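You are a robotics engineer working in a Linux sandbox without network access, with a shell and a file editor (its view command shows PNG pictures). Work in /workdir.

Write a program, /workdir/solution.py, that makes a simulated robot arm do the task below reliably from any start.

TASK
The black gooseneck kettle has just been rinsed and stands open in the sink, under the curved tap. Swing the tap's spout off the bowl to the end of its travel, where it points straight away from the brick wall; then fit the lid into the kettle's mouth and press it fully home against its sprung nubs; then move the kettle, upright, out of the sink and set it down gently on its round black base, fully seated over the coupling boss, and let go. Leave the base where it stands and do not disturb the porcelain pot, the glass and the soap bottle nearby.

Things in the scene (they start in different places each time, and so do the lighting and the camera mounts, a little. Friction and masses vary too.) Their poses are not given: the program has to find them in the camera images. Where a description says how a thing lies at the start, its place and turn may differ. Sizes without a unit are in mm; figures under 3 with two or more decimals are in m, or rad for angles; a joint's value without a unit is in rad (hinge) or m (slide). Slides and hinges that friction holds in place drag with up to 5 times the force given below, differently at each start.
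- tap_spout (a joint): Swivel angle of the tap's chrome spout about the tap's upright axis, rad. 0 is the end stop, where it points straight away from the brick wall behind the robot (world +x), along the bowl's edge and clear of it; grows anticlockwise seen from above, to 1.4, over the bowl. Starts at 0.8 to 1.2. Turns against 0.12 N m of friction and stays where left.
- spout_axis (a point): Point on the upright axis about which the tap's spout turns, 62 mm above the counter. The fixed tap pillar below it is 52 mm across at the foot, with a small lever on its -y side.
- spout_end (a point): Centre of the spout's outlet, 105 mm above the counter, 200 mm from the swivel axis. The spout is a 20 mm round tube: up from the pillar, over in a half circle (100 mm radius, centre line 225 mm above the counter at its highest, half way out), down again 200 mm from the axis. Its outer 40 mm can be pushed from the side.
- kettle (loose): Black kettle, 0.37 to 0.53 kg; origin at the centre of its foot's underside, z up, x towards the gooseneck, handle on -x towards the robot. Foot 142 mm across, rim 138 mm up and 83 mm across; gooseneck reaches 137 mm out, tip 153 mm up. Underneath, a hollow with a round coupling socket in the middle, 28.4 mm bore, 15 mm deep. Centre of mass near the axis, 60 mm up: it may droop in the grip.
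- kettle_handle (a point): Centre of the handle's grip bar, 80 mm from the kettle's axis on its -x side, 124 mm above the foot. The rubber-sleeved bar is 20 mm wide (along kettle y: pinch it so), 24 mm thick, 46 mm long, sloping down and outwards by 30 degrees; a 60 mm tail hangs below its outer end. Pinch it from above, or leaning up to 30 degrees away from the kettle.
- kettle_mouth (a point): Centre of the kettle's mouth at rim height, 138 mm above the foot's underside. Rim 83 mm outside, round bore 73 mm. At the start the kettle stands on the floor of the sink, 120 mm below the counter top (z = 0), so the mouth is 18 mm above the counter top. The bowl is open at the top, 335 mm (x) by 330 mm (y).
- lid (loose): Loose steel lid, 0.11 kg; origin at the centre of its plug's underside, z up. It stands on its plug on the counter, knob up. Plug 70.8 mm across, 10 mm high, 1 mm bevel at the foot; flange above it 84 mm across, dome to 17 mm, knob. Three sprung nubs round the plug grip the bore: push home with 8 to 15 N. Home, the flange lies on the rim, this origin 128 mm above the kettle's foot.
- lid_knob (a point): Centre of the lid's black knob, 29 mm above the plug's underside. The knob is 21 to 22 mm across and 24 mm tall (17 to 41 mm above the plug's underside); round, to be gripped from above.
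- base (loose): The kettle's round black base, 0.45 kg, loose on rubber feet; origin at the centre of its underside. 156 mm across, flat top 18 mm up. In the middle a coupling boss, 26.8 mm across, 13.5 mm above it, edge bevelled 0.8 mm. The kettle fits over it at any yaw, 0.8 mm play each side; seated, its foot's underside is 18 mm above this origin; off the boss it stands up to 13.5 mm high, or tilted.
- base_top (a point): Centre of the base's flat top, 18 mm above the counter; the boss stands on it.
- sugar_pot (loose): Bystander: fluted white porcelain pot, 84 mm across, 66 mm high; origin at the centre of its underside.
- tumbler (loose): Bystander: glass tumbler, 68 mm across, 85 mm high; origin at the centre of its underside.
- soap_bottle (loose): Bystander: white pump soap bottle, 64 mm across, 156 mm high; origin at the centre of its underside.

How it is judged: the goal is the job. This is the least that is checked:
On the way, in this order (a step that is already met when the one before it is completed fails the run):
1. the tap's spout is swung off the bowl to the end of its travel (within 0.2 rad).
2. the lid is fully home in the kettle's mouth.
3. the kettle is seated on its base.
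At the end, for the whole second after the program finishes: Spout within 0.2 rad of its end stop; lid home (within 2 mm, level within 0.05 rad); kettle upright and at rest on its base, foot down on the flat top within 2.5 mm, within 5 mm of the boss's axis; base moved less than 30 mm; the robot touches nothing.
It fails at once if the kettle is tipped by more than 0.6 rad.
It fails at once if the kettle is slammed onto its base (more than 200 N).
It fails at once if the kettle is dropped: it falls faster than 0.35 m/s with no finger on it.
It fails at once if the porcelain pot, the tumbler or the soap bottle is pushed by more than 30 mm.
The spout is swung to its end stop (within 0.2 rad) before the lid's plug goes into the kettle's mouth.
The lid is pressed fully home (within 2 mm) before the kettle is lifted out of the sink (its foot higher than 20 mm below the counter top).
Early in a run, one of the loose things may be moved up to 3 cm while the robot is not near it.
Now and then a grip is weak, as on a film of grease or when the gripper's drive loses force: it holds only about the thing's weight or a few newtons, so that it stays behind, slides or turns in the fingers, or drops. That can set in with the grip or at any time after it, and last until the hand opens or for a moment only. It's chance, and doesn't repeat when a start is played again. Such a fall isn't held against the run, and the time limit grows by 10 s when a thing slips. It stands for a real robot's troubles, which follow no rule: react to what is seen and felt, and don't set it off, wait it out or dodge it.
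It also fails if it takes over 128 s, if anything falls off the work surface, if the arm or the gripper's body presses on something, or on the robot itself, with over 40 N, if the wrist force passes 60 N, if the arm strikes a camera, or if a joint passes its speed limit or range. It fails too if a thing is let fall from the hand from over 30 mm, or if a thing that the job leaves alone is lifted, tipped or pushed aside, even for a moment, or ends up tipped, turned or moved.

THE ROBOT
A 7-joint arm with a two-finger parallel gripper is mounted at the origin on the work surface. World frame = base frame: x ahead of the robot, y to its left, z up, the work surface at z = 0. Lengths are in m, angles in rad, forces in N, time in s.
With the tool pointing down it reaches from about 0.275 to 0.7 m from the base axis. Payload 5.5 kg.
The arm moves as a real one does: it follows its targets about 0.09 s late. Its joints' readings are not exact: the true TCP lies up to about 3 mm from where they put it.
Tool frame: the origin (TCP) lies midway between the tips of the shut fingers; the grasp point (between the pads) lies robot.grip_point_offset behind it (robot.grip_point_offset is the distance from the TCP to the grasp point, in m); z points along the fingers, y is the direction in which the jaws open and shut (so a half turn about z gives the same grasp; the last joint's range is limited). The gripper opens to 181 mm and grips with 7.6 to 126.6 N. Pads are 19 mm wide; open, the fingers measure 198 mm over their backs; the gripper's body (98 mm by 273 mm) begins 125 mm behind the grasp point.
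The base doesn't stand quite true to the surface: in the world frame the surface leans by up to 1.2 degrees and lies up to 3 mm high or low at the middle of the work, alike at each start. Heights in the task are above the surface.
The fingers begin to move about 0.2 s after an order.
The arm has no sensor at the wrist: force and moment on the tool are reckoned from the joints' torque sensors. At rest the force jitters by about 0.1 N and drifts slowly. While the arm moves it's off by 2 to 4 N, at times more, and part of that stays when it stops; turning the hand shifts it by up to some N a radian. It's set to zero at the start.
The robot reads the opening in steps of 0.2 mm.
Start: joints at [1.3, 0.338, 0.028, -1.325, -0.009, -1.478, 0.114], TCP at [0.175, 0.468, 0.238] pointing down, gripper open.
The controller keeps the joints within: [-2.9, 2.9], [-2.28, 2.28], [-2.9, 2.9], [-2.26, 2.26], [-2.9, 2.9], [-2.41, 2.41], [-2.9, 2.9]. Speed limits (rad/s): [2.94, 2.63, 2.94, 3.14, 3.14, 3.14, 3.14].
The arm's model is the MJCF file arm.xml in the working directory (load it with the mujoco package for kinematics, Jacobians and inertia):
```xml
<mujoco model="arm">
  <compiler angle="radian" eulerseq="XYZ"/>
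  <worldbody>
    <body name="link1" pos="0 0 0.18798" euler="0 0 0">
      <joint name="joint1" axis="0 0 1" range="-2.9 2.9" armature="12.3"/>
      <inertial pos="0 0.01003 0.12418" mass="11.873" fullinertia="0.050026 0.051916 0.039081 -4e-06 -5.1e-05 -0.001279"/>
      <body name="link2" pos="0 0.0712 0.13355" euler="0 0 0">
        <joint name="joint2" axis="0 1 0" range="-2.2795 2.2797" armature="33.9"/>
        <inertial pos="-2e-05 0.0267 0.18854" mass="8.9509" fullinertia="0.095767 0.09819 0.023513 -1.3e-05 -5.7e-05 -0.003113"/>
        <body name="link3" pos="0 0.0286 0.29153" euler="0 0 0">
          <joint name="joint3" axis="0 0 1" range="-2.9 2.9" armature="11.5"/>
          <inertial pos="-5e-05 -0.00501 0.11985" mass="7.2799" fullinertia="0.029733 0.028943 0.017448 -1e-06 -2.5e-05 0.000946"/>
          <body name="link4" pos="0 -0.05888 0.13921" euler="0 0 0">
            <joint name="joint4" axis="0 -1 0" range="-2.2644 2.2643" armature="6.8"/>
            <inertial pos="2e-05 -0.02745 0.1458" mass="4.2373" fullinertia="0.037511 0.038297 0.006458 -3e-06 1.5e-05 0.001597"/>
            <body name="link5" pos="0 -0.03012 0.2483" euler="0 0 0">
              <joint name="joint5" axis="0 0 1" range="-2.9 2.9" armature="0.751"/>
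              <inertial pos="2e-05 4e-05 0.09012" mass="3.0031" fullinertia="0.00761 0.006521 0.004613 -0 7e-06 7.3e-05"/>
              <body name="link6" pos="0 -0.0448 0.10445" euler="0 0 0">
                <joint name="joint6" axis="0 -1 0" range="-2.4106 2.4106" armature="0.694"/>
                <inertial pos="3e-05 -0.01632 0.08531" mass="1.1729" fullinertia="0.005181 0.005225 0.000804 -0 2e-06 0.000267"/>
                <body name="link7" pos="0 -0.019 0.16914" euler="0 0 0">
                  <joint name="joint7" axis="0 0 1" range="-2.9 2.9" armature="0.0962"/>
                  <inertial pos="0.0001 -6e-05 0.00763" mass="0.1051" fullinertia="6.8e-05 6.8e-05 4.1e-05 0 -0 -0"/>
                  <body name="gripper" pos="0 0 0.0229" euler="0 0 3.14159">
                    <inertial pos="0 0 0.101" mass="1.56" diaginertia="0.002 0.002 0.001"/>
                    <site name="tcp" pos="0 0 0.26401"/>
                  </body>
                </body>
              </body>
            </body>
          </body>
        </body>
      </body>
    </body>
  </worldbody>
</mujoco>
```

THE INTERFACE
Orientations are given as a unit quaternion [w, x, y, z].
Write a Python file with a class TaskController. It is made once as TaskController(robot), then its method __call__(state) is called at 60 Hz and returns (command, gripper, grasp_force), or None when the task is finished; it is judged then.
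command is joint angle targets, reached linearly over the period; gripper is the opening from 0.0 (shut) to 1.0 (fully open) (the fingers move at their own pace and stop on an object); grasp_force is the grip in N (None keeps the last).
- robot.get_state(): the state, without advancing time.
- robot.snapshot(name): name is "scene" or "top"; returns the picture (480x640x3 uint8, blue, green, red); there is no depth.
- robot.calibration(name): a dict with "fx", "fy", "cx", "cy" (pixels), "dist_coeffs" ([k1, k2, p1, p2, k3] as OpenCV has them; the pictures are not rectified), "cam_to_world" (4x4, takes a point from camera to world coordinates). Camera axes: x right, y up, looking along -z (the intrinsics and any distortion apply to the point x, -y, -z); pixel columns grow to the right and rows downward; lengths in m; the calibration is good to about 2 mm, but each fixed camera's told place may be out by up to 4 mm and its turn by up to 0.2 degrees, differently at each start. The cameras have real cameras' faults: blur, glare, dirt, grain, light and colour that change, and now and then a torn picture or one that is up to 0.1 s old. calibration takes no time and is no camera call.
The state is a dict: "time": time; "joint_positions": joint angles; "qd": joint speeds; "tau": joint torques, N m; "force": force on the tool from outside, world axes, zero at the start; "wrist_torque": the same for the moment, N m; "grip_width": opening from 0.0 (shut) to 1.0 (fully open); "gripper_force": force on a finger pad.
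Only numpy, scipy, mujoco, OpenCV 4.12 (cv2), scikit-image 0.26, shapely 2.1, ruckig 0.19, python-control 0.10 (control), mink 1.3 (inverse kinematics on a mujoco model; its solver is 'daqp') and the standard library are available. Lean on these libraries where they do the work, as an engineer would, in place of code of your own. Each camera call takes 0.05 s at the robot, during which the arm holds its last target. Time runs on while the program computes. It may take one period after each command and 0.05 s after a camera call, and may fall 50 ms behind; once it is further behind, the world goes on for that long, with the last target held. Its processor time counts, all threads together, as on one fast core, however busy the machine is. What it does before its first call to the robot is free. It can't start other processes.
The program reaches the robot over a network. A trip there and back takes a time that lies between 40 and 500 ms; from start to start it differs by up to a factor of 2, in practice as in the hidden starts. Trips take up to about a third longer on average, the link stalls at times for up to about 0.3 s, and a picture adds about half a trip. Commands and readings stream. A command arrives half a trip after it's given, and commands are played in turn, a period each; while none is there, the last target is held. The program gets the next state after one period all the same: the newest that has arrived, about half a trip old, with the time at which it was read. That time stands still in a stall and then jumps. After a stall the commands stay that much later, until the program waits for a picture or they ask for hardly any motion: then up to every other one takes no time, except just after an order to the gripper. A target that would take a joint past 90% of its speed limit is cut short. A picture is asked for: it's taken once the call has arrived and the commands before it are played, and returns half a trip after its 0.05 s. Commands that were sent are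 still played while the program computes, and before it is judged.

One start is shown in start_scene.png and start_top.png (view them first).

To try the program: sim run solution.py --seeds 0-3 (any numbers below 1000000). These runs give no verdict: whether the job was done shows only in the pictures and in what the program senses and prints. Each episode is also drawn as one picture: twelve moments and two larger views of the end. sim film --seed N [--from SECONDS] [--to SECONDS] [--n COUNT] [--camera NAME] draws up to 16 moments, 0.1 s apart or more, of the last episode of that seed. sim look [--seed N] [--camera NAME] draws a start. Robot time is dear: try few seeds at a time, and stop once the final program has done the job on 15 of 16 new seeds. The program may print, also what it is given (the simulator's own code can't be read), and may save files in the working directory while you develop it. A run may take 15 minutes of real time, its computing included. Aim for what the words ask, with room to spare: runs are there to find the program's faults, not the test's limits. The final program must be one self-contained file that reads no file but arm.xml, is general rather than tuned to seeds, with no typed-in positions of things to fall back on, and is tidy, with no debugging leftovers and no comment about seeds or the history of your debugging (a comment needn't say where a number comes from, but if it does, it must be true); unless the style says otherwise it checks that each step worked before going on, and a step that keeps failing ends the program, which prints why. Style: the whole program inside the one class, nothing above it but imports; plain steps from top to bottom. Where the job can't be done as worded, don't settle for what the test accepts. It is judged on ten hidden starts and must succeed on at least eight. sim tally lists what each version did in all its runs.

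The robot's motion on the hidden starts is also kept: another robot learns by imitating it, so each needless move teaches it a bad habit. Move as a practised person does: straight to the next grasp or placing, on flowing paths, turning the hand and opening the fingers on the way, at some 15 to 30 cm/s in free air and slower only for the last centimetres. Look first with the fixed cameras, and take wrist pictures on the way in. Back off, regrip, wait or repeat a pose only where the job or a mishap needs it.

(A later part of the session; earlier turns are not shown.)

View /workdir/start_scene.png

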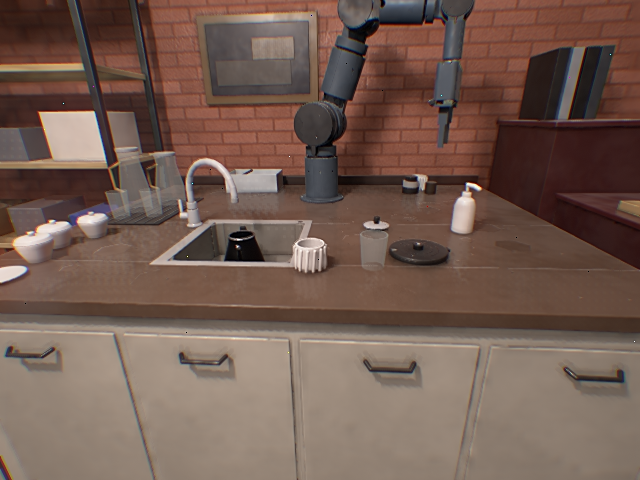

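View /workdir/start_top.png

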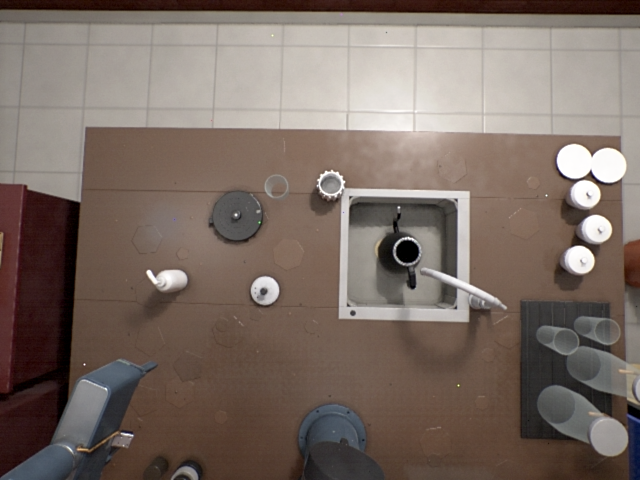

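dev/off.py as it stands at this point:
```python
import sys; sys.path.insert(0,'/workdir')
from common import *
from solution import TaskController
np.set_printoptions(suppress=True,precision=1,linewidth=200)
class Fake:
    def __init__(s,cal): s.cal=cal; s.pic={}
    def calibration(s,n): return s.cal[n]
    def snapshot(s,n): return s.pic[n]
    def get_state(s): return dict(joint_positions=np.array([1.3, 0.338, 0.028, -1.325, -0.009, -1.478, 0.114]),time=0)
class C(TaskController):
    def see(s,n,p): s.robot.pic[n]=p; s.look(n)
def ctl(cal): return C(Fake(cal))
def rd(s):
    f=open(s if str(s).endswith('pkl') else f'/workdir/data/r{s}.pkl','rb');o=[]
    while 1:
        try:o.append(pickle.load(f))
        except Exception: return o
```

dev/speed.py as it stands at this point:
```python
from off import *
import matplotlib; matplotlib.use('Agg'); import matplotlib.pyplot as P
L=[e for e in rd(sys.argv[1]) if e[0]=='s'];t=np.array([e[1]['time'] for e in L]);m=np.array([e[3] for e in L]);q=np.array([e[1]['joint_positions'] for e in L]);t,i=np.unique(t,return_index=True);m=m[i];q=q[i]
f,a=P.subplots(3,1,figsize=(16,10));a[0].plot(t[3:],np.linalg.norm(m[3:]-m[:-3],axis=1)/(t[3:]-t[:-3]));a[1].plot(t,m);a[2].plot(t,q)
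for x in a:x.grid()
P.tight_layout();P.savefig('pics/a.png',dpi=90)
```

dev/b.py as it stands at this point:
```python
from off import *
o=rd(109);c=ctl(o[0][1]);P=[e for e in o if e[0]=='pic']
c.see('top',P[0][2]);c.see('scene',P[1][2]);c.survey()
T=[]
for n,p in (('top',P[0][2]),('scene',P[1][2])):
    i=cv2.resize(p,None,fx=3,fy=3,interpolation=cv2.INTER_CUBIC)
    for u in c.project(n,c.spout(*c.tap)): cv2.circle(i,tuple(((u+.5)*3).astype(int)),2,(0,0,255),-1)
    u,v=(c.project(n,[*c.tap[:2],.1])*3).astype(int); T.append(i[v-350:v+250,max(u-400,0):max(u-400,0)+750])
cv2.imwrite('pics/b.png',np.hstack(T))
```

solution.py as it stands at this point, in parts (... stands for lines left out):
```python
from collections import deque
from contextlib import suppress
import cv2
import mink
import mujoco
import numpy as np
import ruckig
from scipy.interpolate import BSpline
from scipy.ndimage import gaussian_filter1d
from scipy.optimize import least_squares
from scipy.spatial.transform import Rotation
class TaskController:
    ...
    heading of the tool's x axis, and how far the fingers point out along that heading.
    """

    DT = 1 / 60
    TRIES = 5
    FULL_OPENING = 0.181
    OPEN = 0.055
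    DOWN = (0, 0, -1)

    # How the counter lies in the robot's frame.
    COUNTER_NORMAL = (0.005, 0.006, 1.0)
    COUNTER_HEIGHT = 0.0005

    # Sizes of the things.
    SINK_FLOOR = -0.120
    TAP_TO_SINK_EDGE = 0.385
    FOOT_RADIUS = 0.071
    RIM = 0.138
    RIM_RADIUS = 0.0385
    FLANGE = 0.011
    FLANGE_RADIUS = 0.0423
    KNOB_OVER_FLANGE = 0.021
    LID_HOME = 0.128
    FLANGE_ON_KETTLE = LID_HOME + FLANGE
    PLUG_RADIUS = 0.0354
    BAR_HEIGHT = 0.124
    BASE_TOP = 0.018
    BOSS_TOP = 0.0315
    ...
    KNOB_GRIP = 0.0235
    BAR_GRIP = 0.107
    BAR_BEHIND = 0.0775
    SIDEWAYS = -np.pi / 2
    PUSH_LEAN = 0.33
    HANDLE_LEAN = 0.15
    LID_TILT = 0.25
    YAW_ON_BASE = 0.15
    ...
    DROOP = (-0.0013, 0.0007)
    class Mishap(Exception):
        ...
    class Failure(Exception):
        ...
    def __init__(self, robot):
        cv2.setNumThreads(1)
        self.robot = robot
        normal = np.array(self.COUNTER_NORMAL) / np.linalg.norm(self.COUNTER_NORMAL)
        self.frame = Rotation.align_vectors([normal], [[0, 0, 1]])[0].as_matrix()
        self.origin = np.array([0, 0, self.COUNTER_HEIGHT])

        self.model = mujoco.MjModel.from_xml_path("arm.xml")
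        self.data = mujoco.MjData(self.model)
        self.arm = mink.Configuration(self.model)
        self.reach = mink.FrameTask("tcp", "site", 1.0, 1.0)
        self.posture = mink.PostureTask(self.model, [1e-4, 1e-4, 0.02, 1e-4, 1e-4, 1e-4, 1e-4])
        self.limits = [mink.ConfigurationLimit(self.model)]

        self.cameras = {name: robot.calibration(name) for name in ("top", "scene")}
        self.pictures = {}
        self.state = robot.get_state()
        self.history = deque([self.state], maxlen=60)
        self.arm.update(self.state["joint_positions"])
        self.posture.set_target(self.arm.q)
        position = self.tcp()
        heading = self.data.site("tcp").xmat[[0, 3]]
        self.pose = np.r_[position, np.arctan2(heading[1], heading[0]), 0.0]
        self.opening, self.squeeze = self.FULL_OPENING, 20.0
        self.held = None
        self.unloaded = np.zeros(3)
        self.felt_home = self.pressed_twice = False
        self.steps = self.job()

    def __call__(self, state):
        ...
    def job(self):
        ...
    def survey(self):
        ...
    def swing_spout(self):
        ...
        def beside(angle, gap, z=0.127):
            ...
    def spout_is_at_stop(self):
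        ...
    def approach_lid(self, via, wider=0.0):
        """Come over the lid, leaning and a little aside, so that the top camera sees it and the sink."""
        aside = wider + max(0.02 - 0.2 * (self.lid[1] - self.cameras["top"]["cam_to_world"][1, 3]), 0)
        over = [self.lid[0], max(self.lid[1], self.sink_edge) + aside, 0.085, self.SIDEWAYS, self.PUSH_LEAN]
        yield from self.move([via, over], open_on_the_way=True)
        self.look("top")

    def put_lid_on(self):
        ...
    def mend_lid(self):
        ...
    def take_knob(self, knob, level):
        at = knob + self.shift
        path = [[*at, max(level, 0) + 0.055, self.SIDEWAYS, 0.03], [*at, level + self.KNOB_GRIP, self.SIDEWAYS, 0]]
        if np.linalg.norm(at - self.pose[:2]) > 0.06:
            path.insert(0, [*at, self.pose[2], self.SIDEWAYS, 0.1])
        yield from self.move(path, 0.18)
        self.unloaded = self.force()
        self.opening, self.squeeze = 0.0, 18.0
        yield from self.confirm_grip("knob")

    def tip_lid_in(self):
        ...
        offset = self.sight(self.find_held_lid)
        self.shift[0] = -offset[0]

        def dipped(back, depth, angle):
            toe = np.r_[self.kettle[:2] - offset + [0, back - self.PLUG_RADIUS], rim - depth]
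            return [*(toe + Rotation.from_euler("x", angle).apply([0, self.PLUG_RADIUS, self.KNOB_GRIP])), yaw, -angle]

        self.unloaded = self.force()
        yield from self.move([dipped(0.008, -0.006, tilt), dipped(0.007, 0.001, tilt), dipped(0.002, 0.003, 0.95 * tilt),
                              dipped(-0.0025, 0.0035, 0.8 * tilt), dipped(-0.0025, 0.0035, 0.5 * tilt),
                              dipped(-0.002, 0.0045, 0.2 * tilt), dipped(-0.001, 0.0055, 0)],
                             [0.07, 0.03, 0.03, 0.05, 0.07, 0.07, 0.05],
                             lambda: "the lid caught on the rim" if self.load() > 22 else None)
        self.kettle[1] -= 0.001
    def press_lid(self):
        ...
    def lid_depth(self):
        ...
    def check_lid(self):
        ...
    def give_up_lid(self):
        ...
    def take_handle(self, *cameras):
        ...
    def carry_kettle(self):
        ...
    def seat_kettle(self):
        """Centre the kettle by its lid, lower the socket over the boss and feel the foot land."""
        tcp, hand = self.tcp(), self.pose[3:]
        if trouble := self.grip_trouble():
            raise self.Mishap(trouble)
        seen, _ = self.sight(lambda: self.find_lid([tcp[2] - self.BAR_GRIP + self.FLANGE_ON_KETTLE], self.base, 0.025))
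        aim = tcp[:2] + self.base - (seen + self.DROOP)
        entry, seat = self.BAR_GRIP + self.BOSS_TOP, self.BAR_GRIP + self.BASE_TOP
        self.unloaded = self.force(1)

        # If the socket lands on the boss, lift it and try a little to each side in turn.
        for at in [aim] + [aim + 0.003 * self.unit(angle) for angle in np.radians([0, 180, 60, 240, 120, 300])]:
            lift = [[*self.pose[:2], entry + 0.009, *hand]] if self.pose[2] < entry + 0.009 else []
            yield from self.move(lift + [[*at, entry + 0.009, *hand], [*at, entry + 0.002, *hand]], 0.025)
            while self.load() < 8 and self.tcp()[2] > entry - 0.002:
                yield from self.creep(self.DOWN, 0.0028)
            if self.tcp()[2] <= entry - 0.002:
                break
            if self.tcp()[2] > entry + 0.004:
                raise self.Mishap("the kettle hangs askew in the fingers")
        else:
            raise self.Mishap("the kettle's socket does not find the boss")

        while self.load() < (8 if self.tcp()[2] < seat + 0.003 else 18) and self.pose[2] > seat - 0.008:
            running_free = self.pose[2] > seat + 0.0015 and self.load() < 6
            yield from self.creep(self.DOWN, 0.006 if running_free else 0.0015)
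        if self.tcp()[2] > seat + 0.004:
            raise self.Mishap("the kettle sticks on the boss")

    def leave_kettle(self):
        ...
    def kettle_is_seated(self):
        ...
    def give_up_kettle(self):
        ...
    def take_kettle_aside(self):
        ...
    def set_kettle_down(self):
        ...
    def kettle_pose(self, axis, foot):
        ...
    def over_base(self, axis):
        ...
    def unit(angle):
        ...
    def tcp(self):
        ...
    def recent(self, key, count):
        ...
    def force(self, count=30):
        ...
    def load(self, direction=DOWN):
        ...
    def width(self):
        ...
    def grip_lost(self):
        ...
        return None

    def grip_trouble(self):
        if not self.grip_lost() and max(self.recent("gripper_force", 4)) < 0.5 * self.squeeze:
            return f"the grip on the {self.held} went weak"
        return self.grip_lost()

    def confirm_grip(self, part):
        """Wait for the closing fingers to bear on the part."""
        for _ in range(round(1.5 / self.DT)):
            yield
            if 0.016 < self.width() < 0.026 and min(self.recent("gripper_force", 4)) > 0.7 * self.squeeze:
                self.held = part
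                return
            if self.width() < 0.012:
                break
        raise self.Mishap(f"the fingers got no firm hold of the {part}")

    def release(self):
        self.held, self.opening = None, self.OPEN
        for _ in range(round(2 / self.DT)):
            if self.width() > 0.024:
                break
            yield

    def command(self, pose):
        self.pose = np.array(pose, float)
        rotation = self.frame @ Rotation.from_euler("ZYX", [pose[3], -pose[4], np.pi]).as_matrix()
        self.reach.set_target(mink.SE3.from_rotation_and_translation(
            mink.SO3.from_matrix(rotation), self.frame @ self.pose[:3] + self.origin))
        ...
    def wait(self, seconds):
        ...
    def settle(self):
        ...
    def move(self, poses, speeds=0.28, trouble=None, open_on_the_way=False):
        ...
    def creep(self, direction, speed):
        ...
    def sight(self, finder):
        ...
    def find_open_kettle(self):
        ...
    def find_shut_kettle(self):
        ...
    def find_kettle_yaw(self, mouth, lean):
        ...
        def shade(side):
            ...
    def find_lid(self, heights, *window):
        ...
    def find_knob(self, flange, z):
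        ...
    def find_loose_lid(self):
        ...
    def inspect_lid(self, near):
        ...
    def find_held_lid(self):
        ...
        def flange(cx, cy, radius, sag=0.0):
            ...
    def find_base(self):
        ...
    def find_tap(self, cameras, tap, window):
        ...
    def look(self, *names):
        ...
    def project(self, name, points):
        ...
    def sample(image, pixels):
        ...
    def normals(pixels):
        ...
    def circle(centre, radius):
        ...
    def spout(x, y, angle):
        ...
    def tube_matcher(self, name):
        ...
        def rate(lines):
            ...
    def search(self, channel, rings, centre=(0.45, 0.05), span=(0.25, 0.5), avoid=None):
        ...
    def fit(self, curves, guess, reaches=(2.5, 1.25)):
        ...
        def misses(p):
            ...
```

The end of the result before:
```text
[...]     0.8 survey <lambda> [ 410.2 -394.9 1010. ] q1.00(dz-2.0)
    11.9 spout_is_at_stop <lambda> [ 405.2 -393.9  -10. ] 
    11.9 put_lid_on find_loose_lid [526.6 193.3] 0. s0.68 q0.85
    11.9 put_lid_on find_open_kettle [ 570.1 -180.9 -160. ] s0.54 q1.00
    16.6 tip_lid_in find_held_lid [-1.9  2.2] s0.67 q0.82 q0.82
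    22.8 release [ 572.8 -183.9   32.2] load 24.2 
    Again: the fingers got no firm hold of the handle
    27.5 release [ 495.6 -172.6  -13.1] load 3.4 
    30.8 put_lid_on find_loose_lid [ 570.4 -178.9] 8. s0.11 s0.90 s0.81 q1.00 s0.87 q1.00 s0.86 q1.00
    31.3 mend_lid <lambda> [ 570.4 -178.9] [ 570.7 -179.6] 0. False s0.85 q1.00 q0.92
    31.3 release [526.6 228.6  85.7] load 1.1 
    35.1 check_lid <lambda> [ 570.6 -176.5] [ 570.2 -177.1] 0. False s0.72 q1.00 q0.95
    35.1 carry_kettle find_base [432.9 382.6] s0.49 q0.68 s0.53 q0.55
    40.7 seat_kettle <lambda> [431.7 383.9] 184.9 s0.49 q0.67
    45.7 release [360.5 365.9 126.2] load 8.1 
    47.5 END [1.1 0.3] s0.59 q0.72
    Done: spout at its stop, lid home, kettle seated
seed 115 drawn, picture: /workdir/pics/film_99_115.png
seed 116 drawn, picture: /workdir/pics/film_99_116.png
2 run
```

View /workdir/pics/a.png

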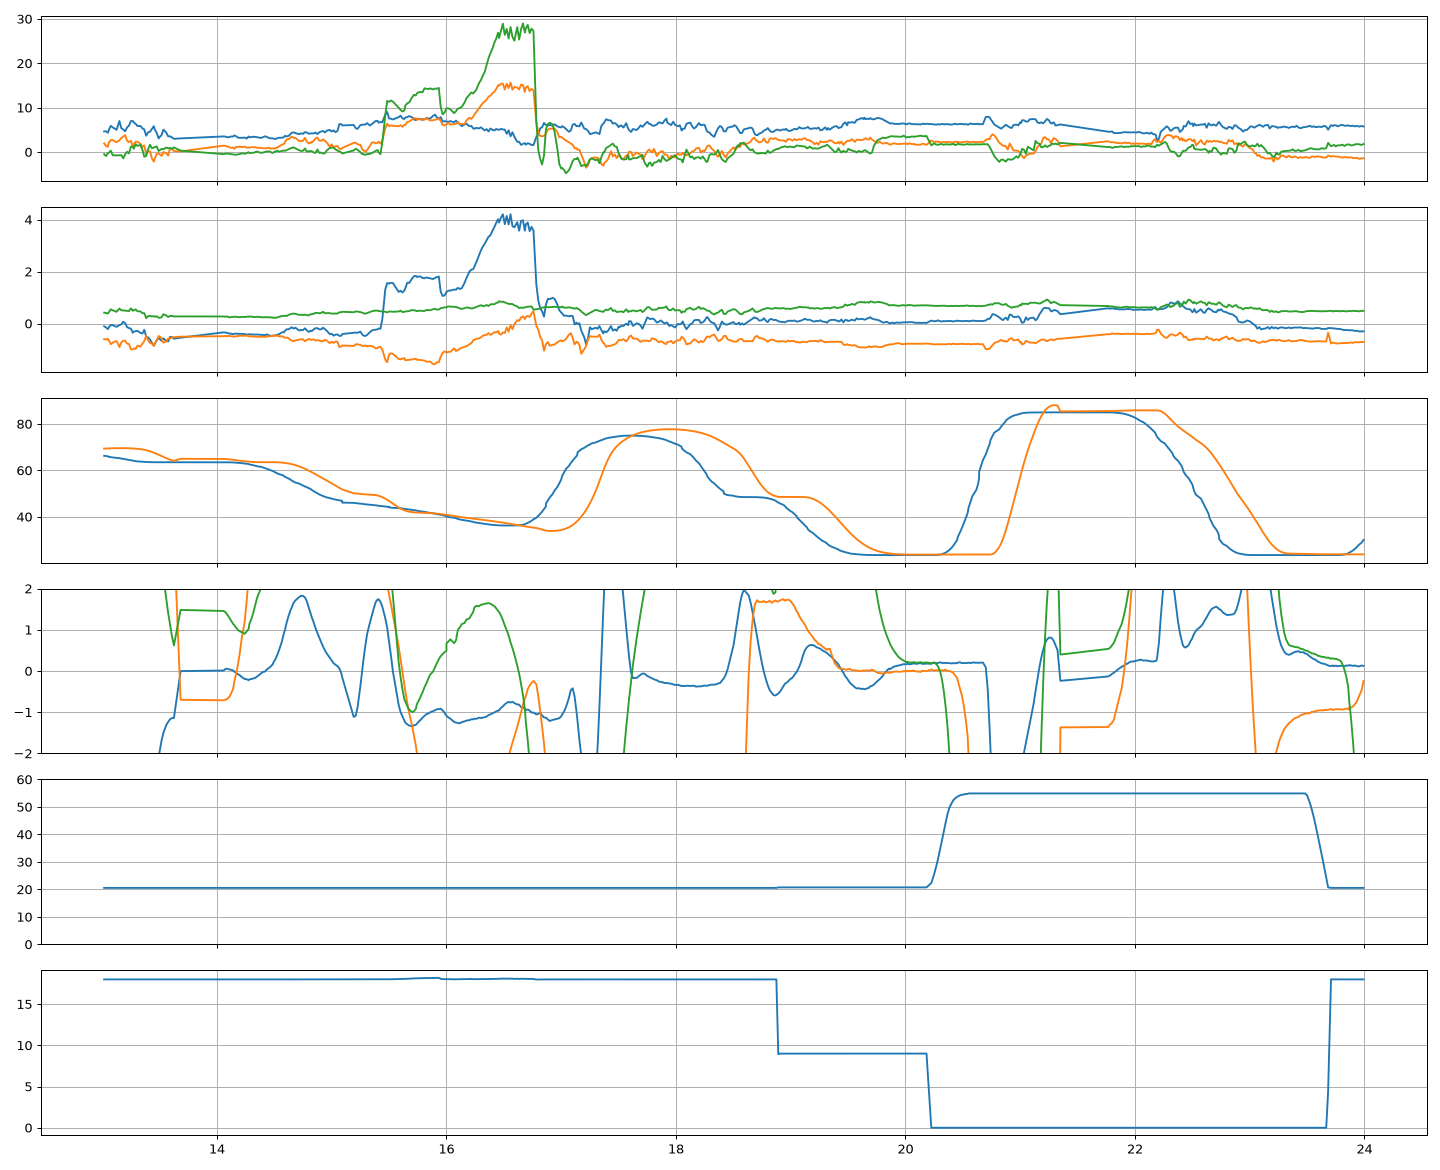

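```bash
cd /workdir && cat > dev/toe.py <<'E'
from off import *
import mujoco
from scipy.spatial.transform import Rotation as Rt
import matplotlib; matplotlib.use('Agg'); import matplotlib.pyplot as Pl
S=sys.argv[1:]
f,ax=Pl.subplots(4,len(S),figsize=(18,12),squeeze=False)
for k,s in enumerate(S):
    o=rd(s); c=ctl(o[0][1])
    i0=[i for i,e in enumerate(o) if e[0]=='pic' and abs(e[4][4]+.25)<.01][0]
    L=[e for e in o[i0:] if e[0]=='s'][:210]; M=[];Cm=[]
    for e in L:
        c.state=e[1]; p=c.tcp(); R=c.frame.T@c.data.site('tcp').xmat.reshape(3,3)
        M.append([*(p+R@[.0354,0,.0235]),np.arcsin(R[1,2]),np.arcsin(R[0,2])])
        q=e[2]; R=Rt.from_euler("ZYX",[q[3],-q[4],np.pi]).as_matrix(); Cm.append([*(q[:3]+R@[.0354,0,.0235]),-q[4]])
    M=np.array(M);Cm=np.array(Cm);F=np.array([e[1]['force'] for e in L]);F-=F[0]
    ref=Cm[np.argmax(Cm[:,3]<.005)] if (Cm[:,3]<.005).any() else Cm[Cm[:,3].argmin()]
    for X in (Cm,M):
        ax[0,k].plot((X[:,1]-ref[1])*1e3,(X[:,2]-.018)*1e3,'.-');ax[1,k].plot(X[:,3],(X[:,2]-.018)*1e3,'.-');ax[2,k].plot(X[:,3],(X[:,0]-ref[0])*1e3,'.-')
    hit=F[:,2]>5; ax[0,k].plot((M[hit,1]-ref[1])*1e3,(M[hit,2]-.018)*1e3,'r.');ax[1,k].plot(M[hit,3],(M[hit,2]-.018)*1e3,'r.')
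    ax[0,k].set_xlim(-5,15);ax[0,k].set_ylim(-10,8);ax[1,k].set_ylim(-10,8);ax[0,k].set_title(s);ax[2,k].set_ylim(-4,4);ax[3,k].plot(F)
for a in ax.ravel():a.grid()
Pl.tight_layout();Pl.savefig('pics/a.png',dpi=85)
E
python dev/toe.py 115 116 12 14 15 3
cat > dev/b.py <<'E'
from off import *
o=rd(115);c=ctl(o[0][1]);P=[e for e in o if e[0]=='pic' and e[1]=='top'];T=[]
for p in P[:6]:
    i=cv2.resize(p[2],None,fx=8,fy=8,interpolation=cv2.INTER_CUBIC)
    for u in c.project('top',c.circle([.5808,-.254,.016],.0385))[::3]: cv2.circle(i,tuple(((u+.5)*8).astype(int)),2,(0,0,255),-1)
    u,v=(c.project('top',[.58,-.24,.016])*8).astype(int);T.append(i[v-250:v+250,u-250:u+250])
cv2.imwrite('pics/b.png',np.vstack([np.hstack(T[:3]),np.hstack(T[3:])]))
E
python dev/b.py
```

View /workdir/pics/a.png

View /workdir/pics/b.png

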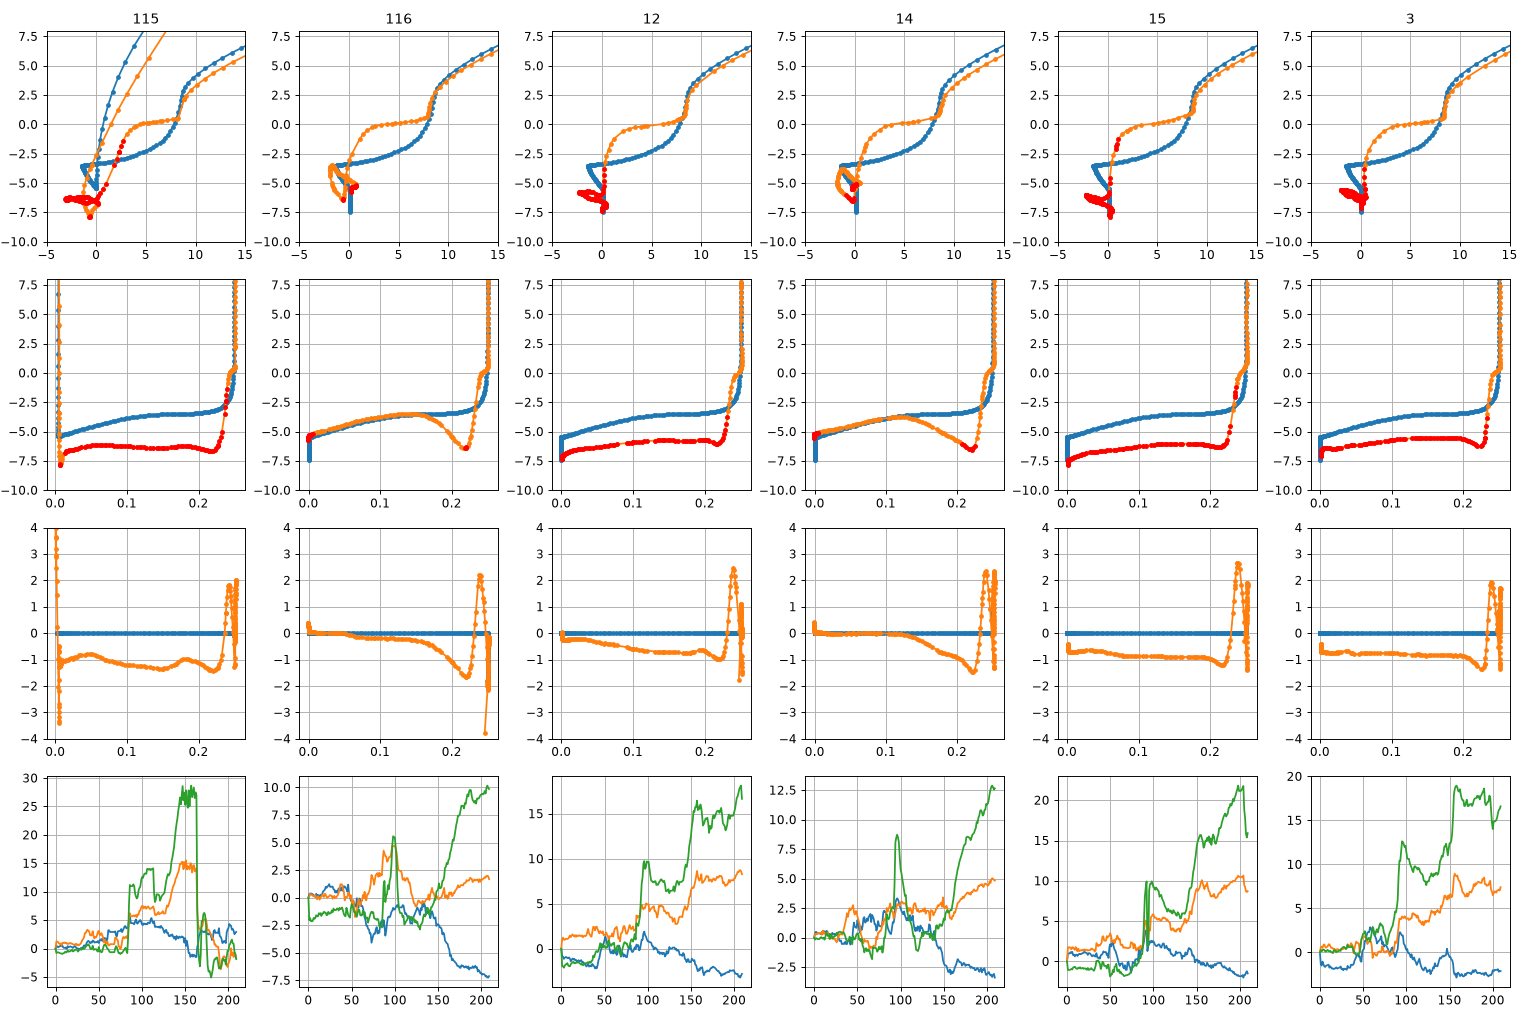

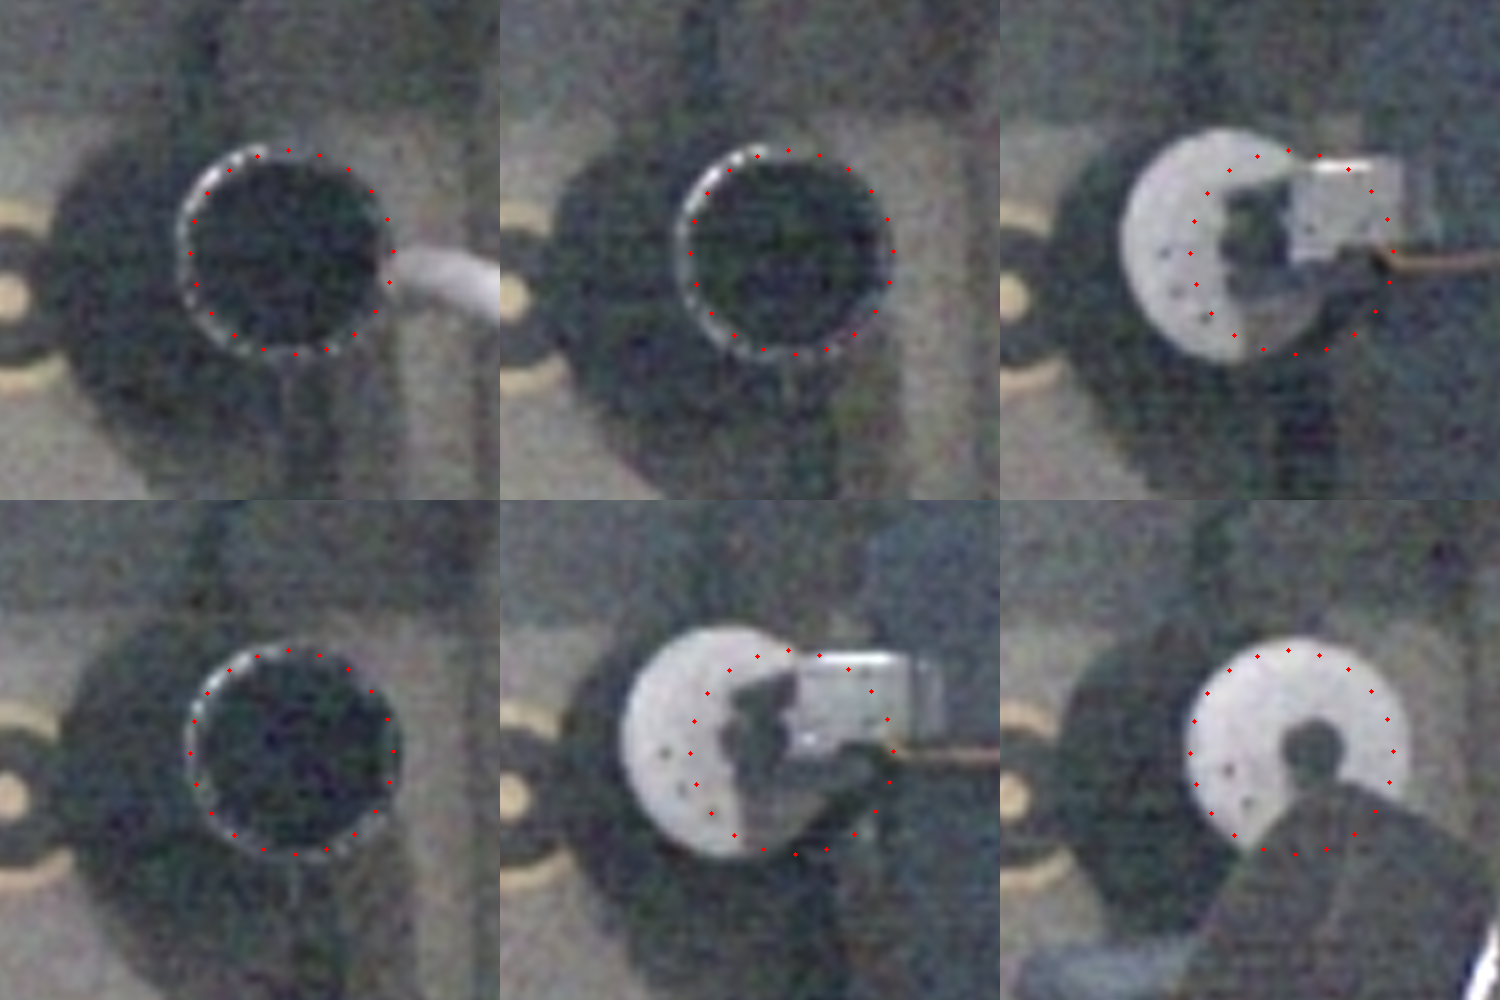

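```bash
cd /workdir && cat > dev/jt.py <<'E'
from off import *
import matplotlib; matplotlib.use('Agg'); import matplotlib.pyplot as Pl
S=sys.argv[1:]
f,ax=Pl.subplots(7,len(S),figsize=(18,14),squeeze=False)
for k,s in enumerate(S):
    o=rd(s); c=ctl(o[0][1])
    i0=[i for i,e in enumerate(o) if e[0]=='pic' and abs(e[4][4]+.25)<.01][0]
    Q=[];M=[];T=[]
    for i,e in enumerate(o):
        if e[0]!='s': continue
        c.command(e[2])
        if i>i0: Q.append(c.arm.q.copy());M.append(e[1]['joint_positions']);T.append(e[1]['time'])
        if len(Q)>200: break
    Q=np.array(Q);M=np.array(M);T=np.array(T);t=np.arange(len(Q))/60;T=T-T[-1]+t[-1]
    D=np.arange(0,.9,.005)
    lag=[D[np.argmin([np.std(M[:,j]-np.interp(T-d,t,Q[:,j])) for d in D])] for j in range(7)]; print(s,np.array(lag)*1000)
    d=lag[4]
    for j in range(7):
        q=np.interp(T-d,t,Q[:,j]); ax[j,k].plot(T,(M[:,j]-q)*1e3); ax[j,k].plot(t+d,np.gradient(Q[:,j])*60*10); ax[j,k].grid()
Pl.tight_layout();Pl.savefig('pics/a.png',dpi=85)
E
python dev/jt.py 115 116 14 15
```

View /workdir/pics/a.png

```text
115 [385. 375. 895. 385. 390. 385. 385.]
116 [375. 380. 895. 375. 370. 375. 375.]
14 [345. 345. 600. 340. 335. 340. 340.]
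15 [410. 430. 895. 405. 400. 405. 400.]
```

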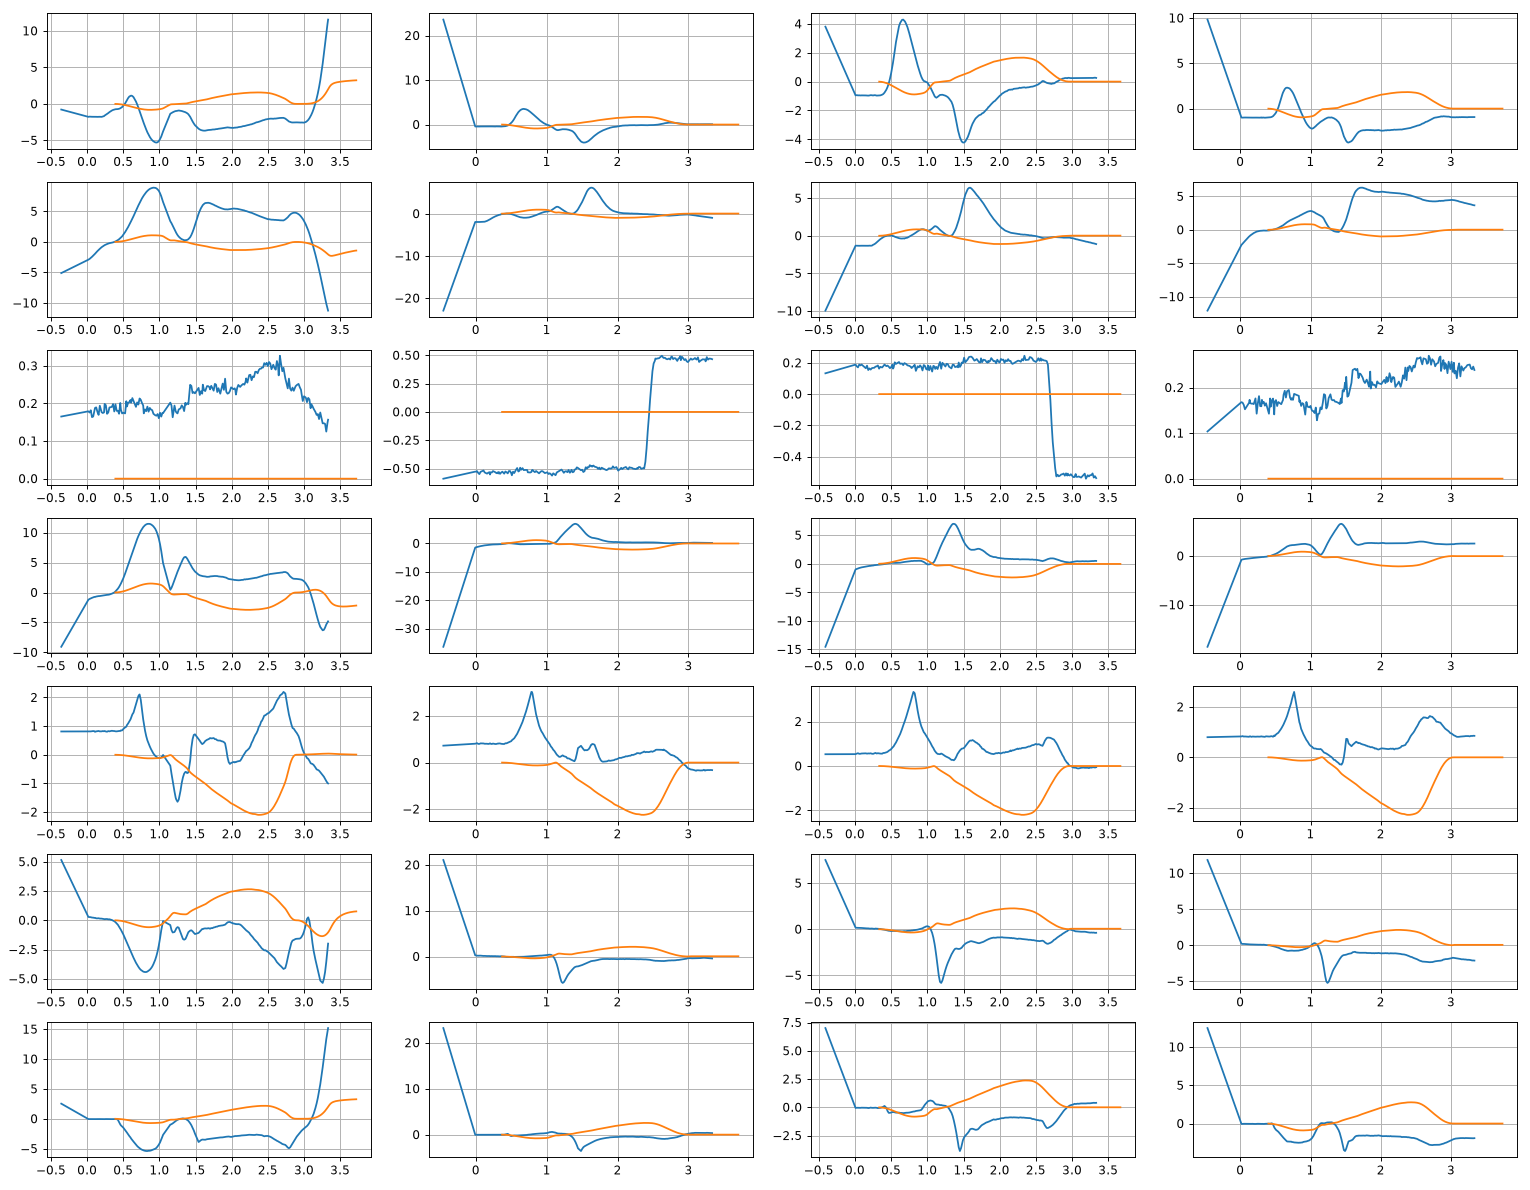

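```bash
cd /workdir && cat > dev/dr.py <<'E'
from off import *
import glob
T=[];R=[]
for f in sorted(glob.glob('data/r*.pkl')+glob.glob('data/keep/*.pkl')):
    o=rd(f)
    if not o or o[0][0]!='cal': continue
    c=ctl(o[0][1]);P=[e for e in o if e[0]=='pic']
    H=[p for p in P if p[1]=='top' and abs(p[4][2]-.1525)<.001]
    for p in H[:1]:
        c.state=p[3];t=c.tcp();c.see('top',p[2]);z=t[2]-c.BAR_GRIP+c.FLANGE_ON_KETTLE;h=c.unit(p[4][3])
        at,_=c.find_lid([z],t[:2]+.0775*h,.025);k=c.find_knob(at,z);d=k-at
        R.append([d@h,d@[-h[1],h[0]],(at-t[:2])@h]);print(f,np.array(R[-1])*1e3)
        i=cv2.resize(p[2],None,fx=4,fy=4,interpolation=cv2.INTER_CUBIC);u,v=(c.project('top',[*at,z])*4).astype(int);T.append(i[v-230:v+130,u-110:u+170])
print(np.mean(R,0)*1e3,np.std(R,0)*1e3)
T=T[:18];T+=[T[0]*0]*(-len(T)%6);cv2.imwrite('pics/b.png',np.vstack([np.hstack(T[i:i+6]) for i in range(0,len(T),6)]))
print(c.cameras['top']['cam_to_world'][:3,3]*1e3,c.cameras['scene']['cam_to_world'][:3,3]*1e3,c.cameras['scene']['fx'],c.cameras['top']['fx'])
E
python dev/dr.py
```

View /workdir/pics/b.png

```text
data/keep/a0.pkl [ 0.  -0.9 77.2]
data/keep/a1.pkl [ 0.   1.6 73.4]
data/keep/a2.pkl [-1.7  2.7 83.6]
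data/keep/a3.pkl [-0.6  0.6 76.7]
data/keep/a7.pkl [-0.4  0.7 74.6]
data/keep/b11.pkl [-0.1  1.2 71.5]
data/keep/b13.pkl [ 0.8  0.5 80.1]
data/keep/b5.pkl [ 0.4 -1.4 77.9]
data/keep/b6.pkl [ 0.6  3.2 75.6]
data/keep/c10.pkl [ 3.   1.2 73. ]
data/keep/c8.pkl [ 0.4  2.2 75.6]
data/keep/d10.pkl [ 1.2  1.5 73.4]
data/keep/d4.pkl [ 0.1  1.8 75.5]
data/keep/d8.pkl [ 0.1  2.8 72.2]
data/keep/e1.pkl [-0.2  0.9 72.8]
data/r0.pkl [ 0.  -0.9 77.2]
data/r1.pkl [-0.2  0.9 72.8]
data/r10.pkl [ 1.2  1.5 73.4]
data/r11.pkl [-0.1  1.2 71.5]
data/r115.pkl [-0.8  0.1 74.7]
data/r116.pkl [-0.3  0.1 75.6]
data/r12.pkl [ 0.3  1.  76.6]
data/r13.pkl [ 0.8  0.5 80.1]
data/r14.pkl [-1.  -0.3 76.5]
data/r15.pkl [ 0.   1.  76.8]
data/r2.pkl [-1.7  2.7 83.6]
data/r3.pkl [-0.8  0.1 76.8]
data/r4.pkl [ 0.1  1.8 75.5]
data/r6.pkl [ 0.6  3.2 75.6]
data/r7.pkl [-0.4  0.7 74.6]
[ 0.   1.1 75.8] [0.9 1.2 3. ]
[ 506.4   34.9 1175.8] [1458.3   97.5  369.3] 329.51111111111106 391.42
```

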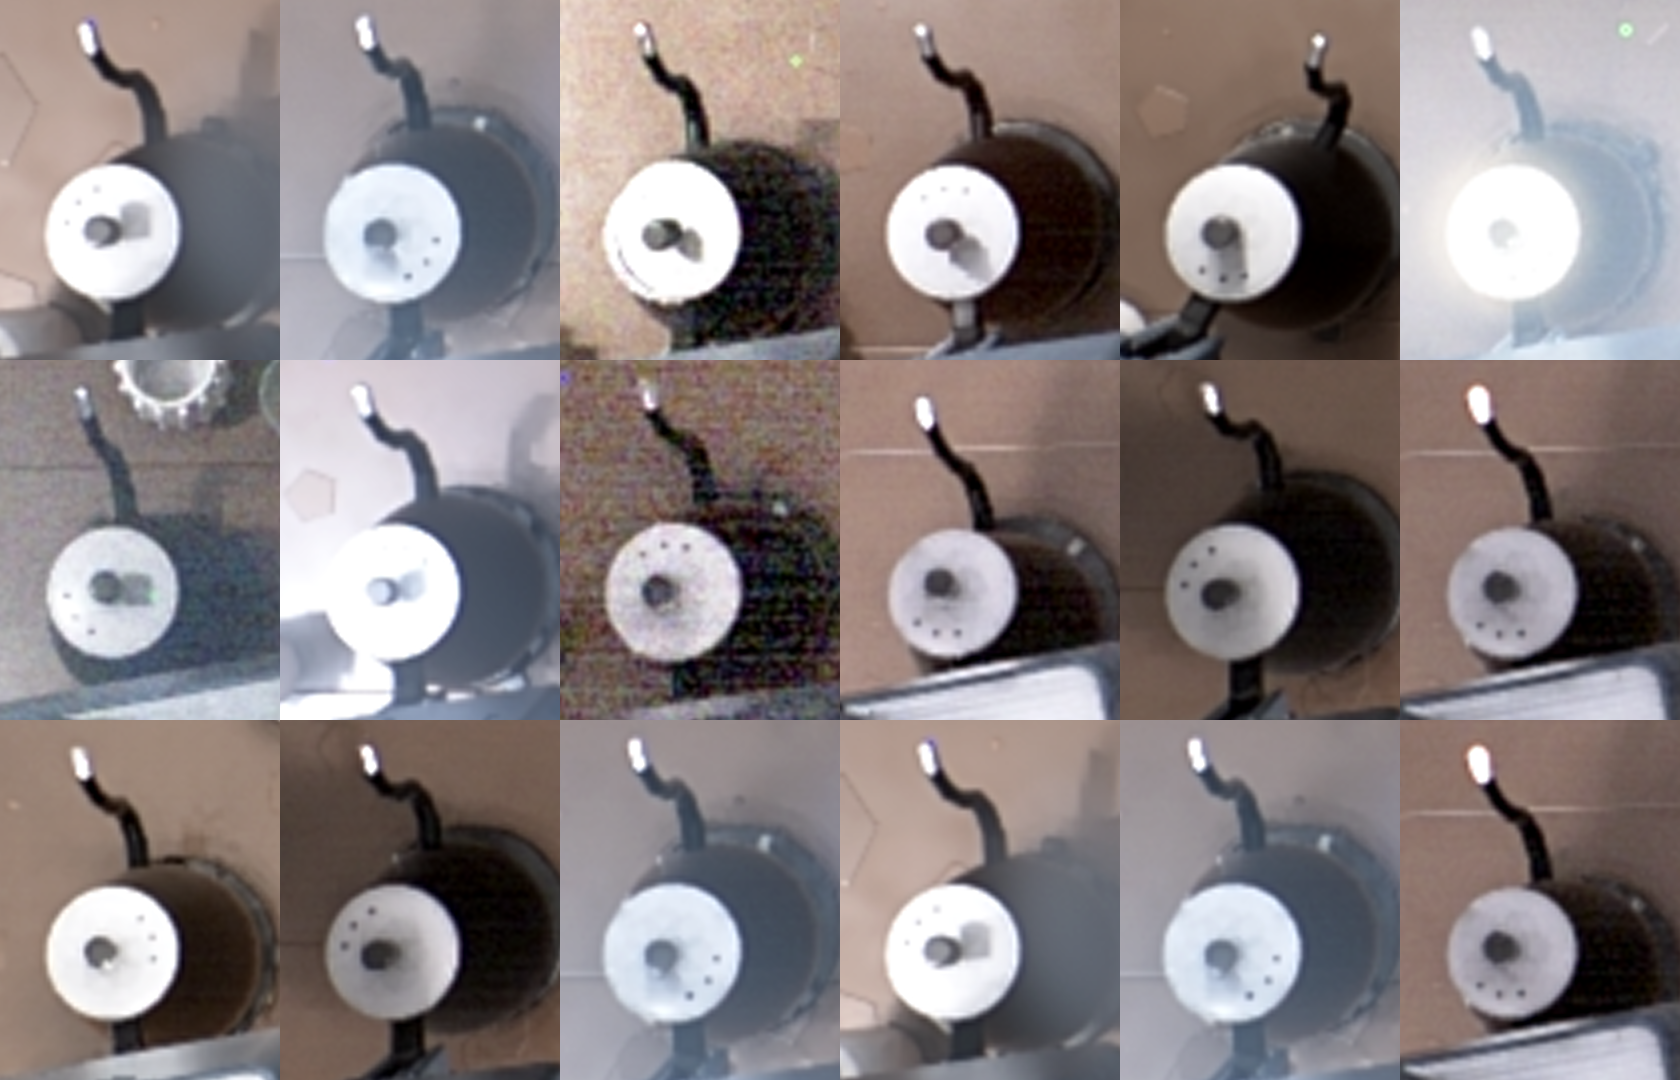

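```bash
cd /workdir && cat > dev/c.py <<'E'
from off import *
import glob
for f in sorted(glob.glob('data/r*.pkl')):
    o=rd(f); I=[i for i,p in enumerate(o) if p[0]=='pic' and p[1]=='top' and abs(p[4][2]-.1525)<.001]
    if not I: continue
    L=[e for e in o[I[0]:] if e[0]=='s'][:600]; f0=o[I[0]][3]['force'][2]
    l=np.array([e[1]['force'][2]-f0 for e in L if e[3][2]>.1425 and e[6] and e[3][2]<.156]); print(f,len(l),l.max().round(1))
E
python dev/c.py
python - <<'E'
s=open('solution.py').read()
def rep(a,b):
    global s
    assert s.count(a)==1,a
    s=s.replace(a,b)
def between(a,b,new):
    global s
    i=s.index(a);j=s.index(b,i); s=s[:i]+new+s[j:]
rep("""    DOWN = (0, 0, -1)
""","""    DOWN = (0, 0, -1)
    WRIST_TO_TCP = 0.456
    WRIST_REACH = 0.71
""")
rep("""        self.data = mujoco.MjData(self.model)
""","""        self.model.joint("joint4").range[1] = -0.25  # The elbow must not straighten and fold the other way.
        self.data = mujoco.MjData(self.model)
""")
rep("""        over = [self.lid[0], max(self.lid[1], self.sink_edge) + aside, 0.085, self.SIDEWAYS, self.PUSH_LEAN]
        yield from self.move([via, over], open_on_the_way=True)
""","""        y = max(self.lid[1], self.sink_edge) + aside
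        x = min(self.lid[0], np.sqrt(self.WRIST_REACH ** 2 - (y + self.WRIST_TO_TCP * np.sin(self.PUSH_LEAN)) ** 2))
        yield from self.move([via, [x, y, 0.085, self.SIDEWAYS, self.PUSH_LEAN]], open_on_the_way=True)
""")
between("""        self.unloaded = self.force()
        yield from self.move([dipped(0.008""","""                             lambda: "the lid caught""",
"""        # Levelling reverses the joints, which stick for a moment: it starts only once the edge is in.
        self.unloaded = self.force()
        yield from self.move([dipped(0.008, -0.006, tilt), dipped(0.0075, 0.003, tilt), dipped(0.002, 0.003, tilt),
                              dipped(-0.002, 0.003, tilt), dipped(-0.002, 0.003, 0.6 * tilt),
                              dipped(-0.0015, 0.0035, 0.25 * tilt), dipped(-0.001, 0.0055, 0)],
                             [0.07, 0.03, 0.03, 0.05, 0.07, 0.07, 0.05],
""")
between("""        seen, _ = self.sight(lambda: self.find_lid([tcp[2]""","""            while self.load() < 8 and""",
"""        seen, z = self.sight(lambda: self.find_lid([tcp[2] - self.BAR_GRIP + self.FLANGE_ON_KETTLE], self.base, 0.025))
        aim = tcp[:2] + self.base - (seen + self.DROOP)
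        entry, seat = self.BAR_GRIP + self.BOSS_TOP, self.BAR_GRIP + self.BASE_TOP
        self.unloaded = self.force(1)

        def askew():
            return "the kettle hangs askew in the fingers" if self.load() > 12 and self.tcp()[2] > entry + 0.004 else None

        # A knob ahead of the lid's centre hints that the kettle has turned in the fingers and will land early.
        speed = 0.003 if (self.find_knob(seen, z) - seen) @ self.unit(hand[0]) > 0.001 else 0.025

        # If the socket lands on the boss, lift it and try a little to each side in turn.
        for at in [aim] + [aim + 0.003 * self.unit(angle) for angle in np.radians([0, 180, 60, 240, 120, 300])]:
            lift = [[*self.pose[:2], entry + 0.009, *hand]] if self.pose[2] < entry + 0.009 else []
            yield from self.move(lift + [[*at, entry + 0.009, *hand], [*at, entry + 0.002, *hand]],
                                 0.025 if lift else speed, askew)
""")
between("""    def confirm_grip(self, part):""","""    def release(self):""",
'''    def confirm_grip(self, part):
        """Wait for the closing fingers to bear on the part, and pinch it afresh if they do so weakly."""
        for _ in range(self.TRIES):
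            for _ in range(round(1.5 / self.DT)):
                yield
                if 0.016 < self.width() < 0.026 and min(self.recent("gripper_force", 4)) > 0.7 * self.squeeze:
                    self.held = part
                    return
                if self.width() < 0.012:
                    break
            if not 0.016 < self.width() < 0.024:
                break
            print(f"Again: the grip on the {part} is weak")
            yield from self.release()
            self.opening = 0.0
        raise self.Mishap(f"the fingers got no firm hold of the {part}")

''')
open('solution.py','w').write(s)
E
cat > dev/kin.py <<'E'
from off import *
o=rd(115)
def run(c,g,Q):
    for _ in g:
        c.state=dict(joint_positions=c.arm.q.copy()); Q.append([*c.arm.q,np.linalg.norm(c.tcp()-c.pose[:3])])
for lid in [(.66,.19),(.69,.1),(.68,.2),(.6,.33),(.5,.42),(.33,.0),(.33,.3),(.68,0)]:
    c=ctl(o[0][1]); c.look=lambda *a:None; c.lid=np.array(lid); c.sink_edge=-.03; Q=[]
    run(c,c.move([[.63,-.4,.127,-np.pi/2,.33]]),[])
    run(c,c.approach_lid(c.pose+[0,.1,.01,0,0],.035),Q); h=c.pose.copy()
    run(c,c.move([[*lid,.055,c.SIDEWAYS,.03],[*lid,.0235,c.SIDEWAYS,0]],.18),Q)
    run(c,c.move([[*lid,.0635,c.SIDEWAYS,0],[.59,-.17,.068,c.SIDEWAYS,-.25],[.59,-.22,.063,c.SIDEWAYS,-.25]],.25),Q)
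    Q=np.array(Q);print(lid,h[:2]*1e3,'q4 max %.2f min %.2f q6 min %.2f err %.1f mm speed %.2f'%(Q[:,3].max(),Q[:,3].min(),Q[:,5].min(),Q[:,7].max()*1e3,abs(np.diff(Q[:,:7],axis=0)).max()*60))
E
python dev/kin.py
```

```text
data/r0.pkl 76 1.4
data/r1.pkl 215 2.9
data/r10.pkl 148 21.3
data/r11.pkl 77 1.4
data/r115.pkl 68 1.2
data/r116.pkl 68 2.0
data/r12.pkl 71 0.1
data/r13.pkl 76 1.5
data/r14.pkl 66 0.5
data/r15.pkl 68 2.8
data/r2.pkl 82 1.7
data/r3.pkl 68 2.4
data/r4.pkl 82 2.1
data/r6.pkl 66 1.6
(0.66, 0.19) [604.3 225. ] q4 max -0.76 min -1.21 q6 min -1.60 err 0.0 mm speed 0.65
(0.69, 0.1) [647.7 143.1] q4 max -0.76 min -1.14 q6 min -1.56 err 0.0 mm speed 0.58
(0.68, 0.2) [598. 235.] q4 max -0.76 min -1.22 q6 min -1.61 err 0.0 mm speed 0.66
(0.6, 0.33) [491.1 365. ] q4 max -0.75 min -1.37 q6 min -1.67 err 0.0 mm speed 0.78
(0.5, 0.42) [375.2 455. ] q4 max -0.73 min -1.52 q6 min -1.72 err 0.0 mm speed 0.88
(0.33, 0.0) [330.   63.1] q4 max -0.90 min -2.20 q6 min -1.46 err 0.0 mm speed 1.12
(0.33, 0.3) [330. 335.] q4 max -0.90 min -1.89 q6 min -1.46 err 0.0 mm speed 0.88
(0.68, 0) [678.   63.1] q4 max -0.77 min -1.09 q6 min -1.53 err 0.0 mm speed 0.63
Traceback (most recent call last):
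  File "/workdir/dev/c.py", line 7, in <module>
    l=np.array([e[1]['force'][2]-f0 for e in L if e[3][2]>.1425 and e[6] and e[3][2]<.156]); print(f,len(l),l.max().round(1))
                                                                    ~^^^
IndexError: tuple index out of range
```

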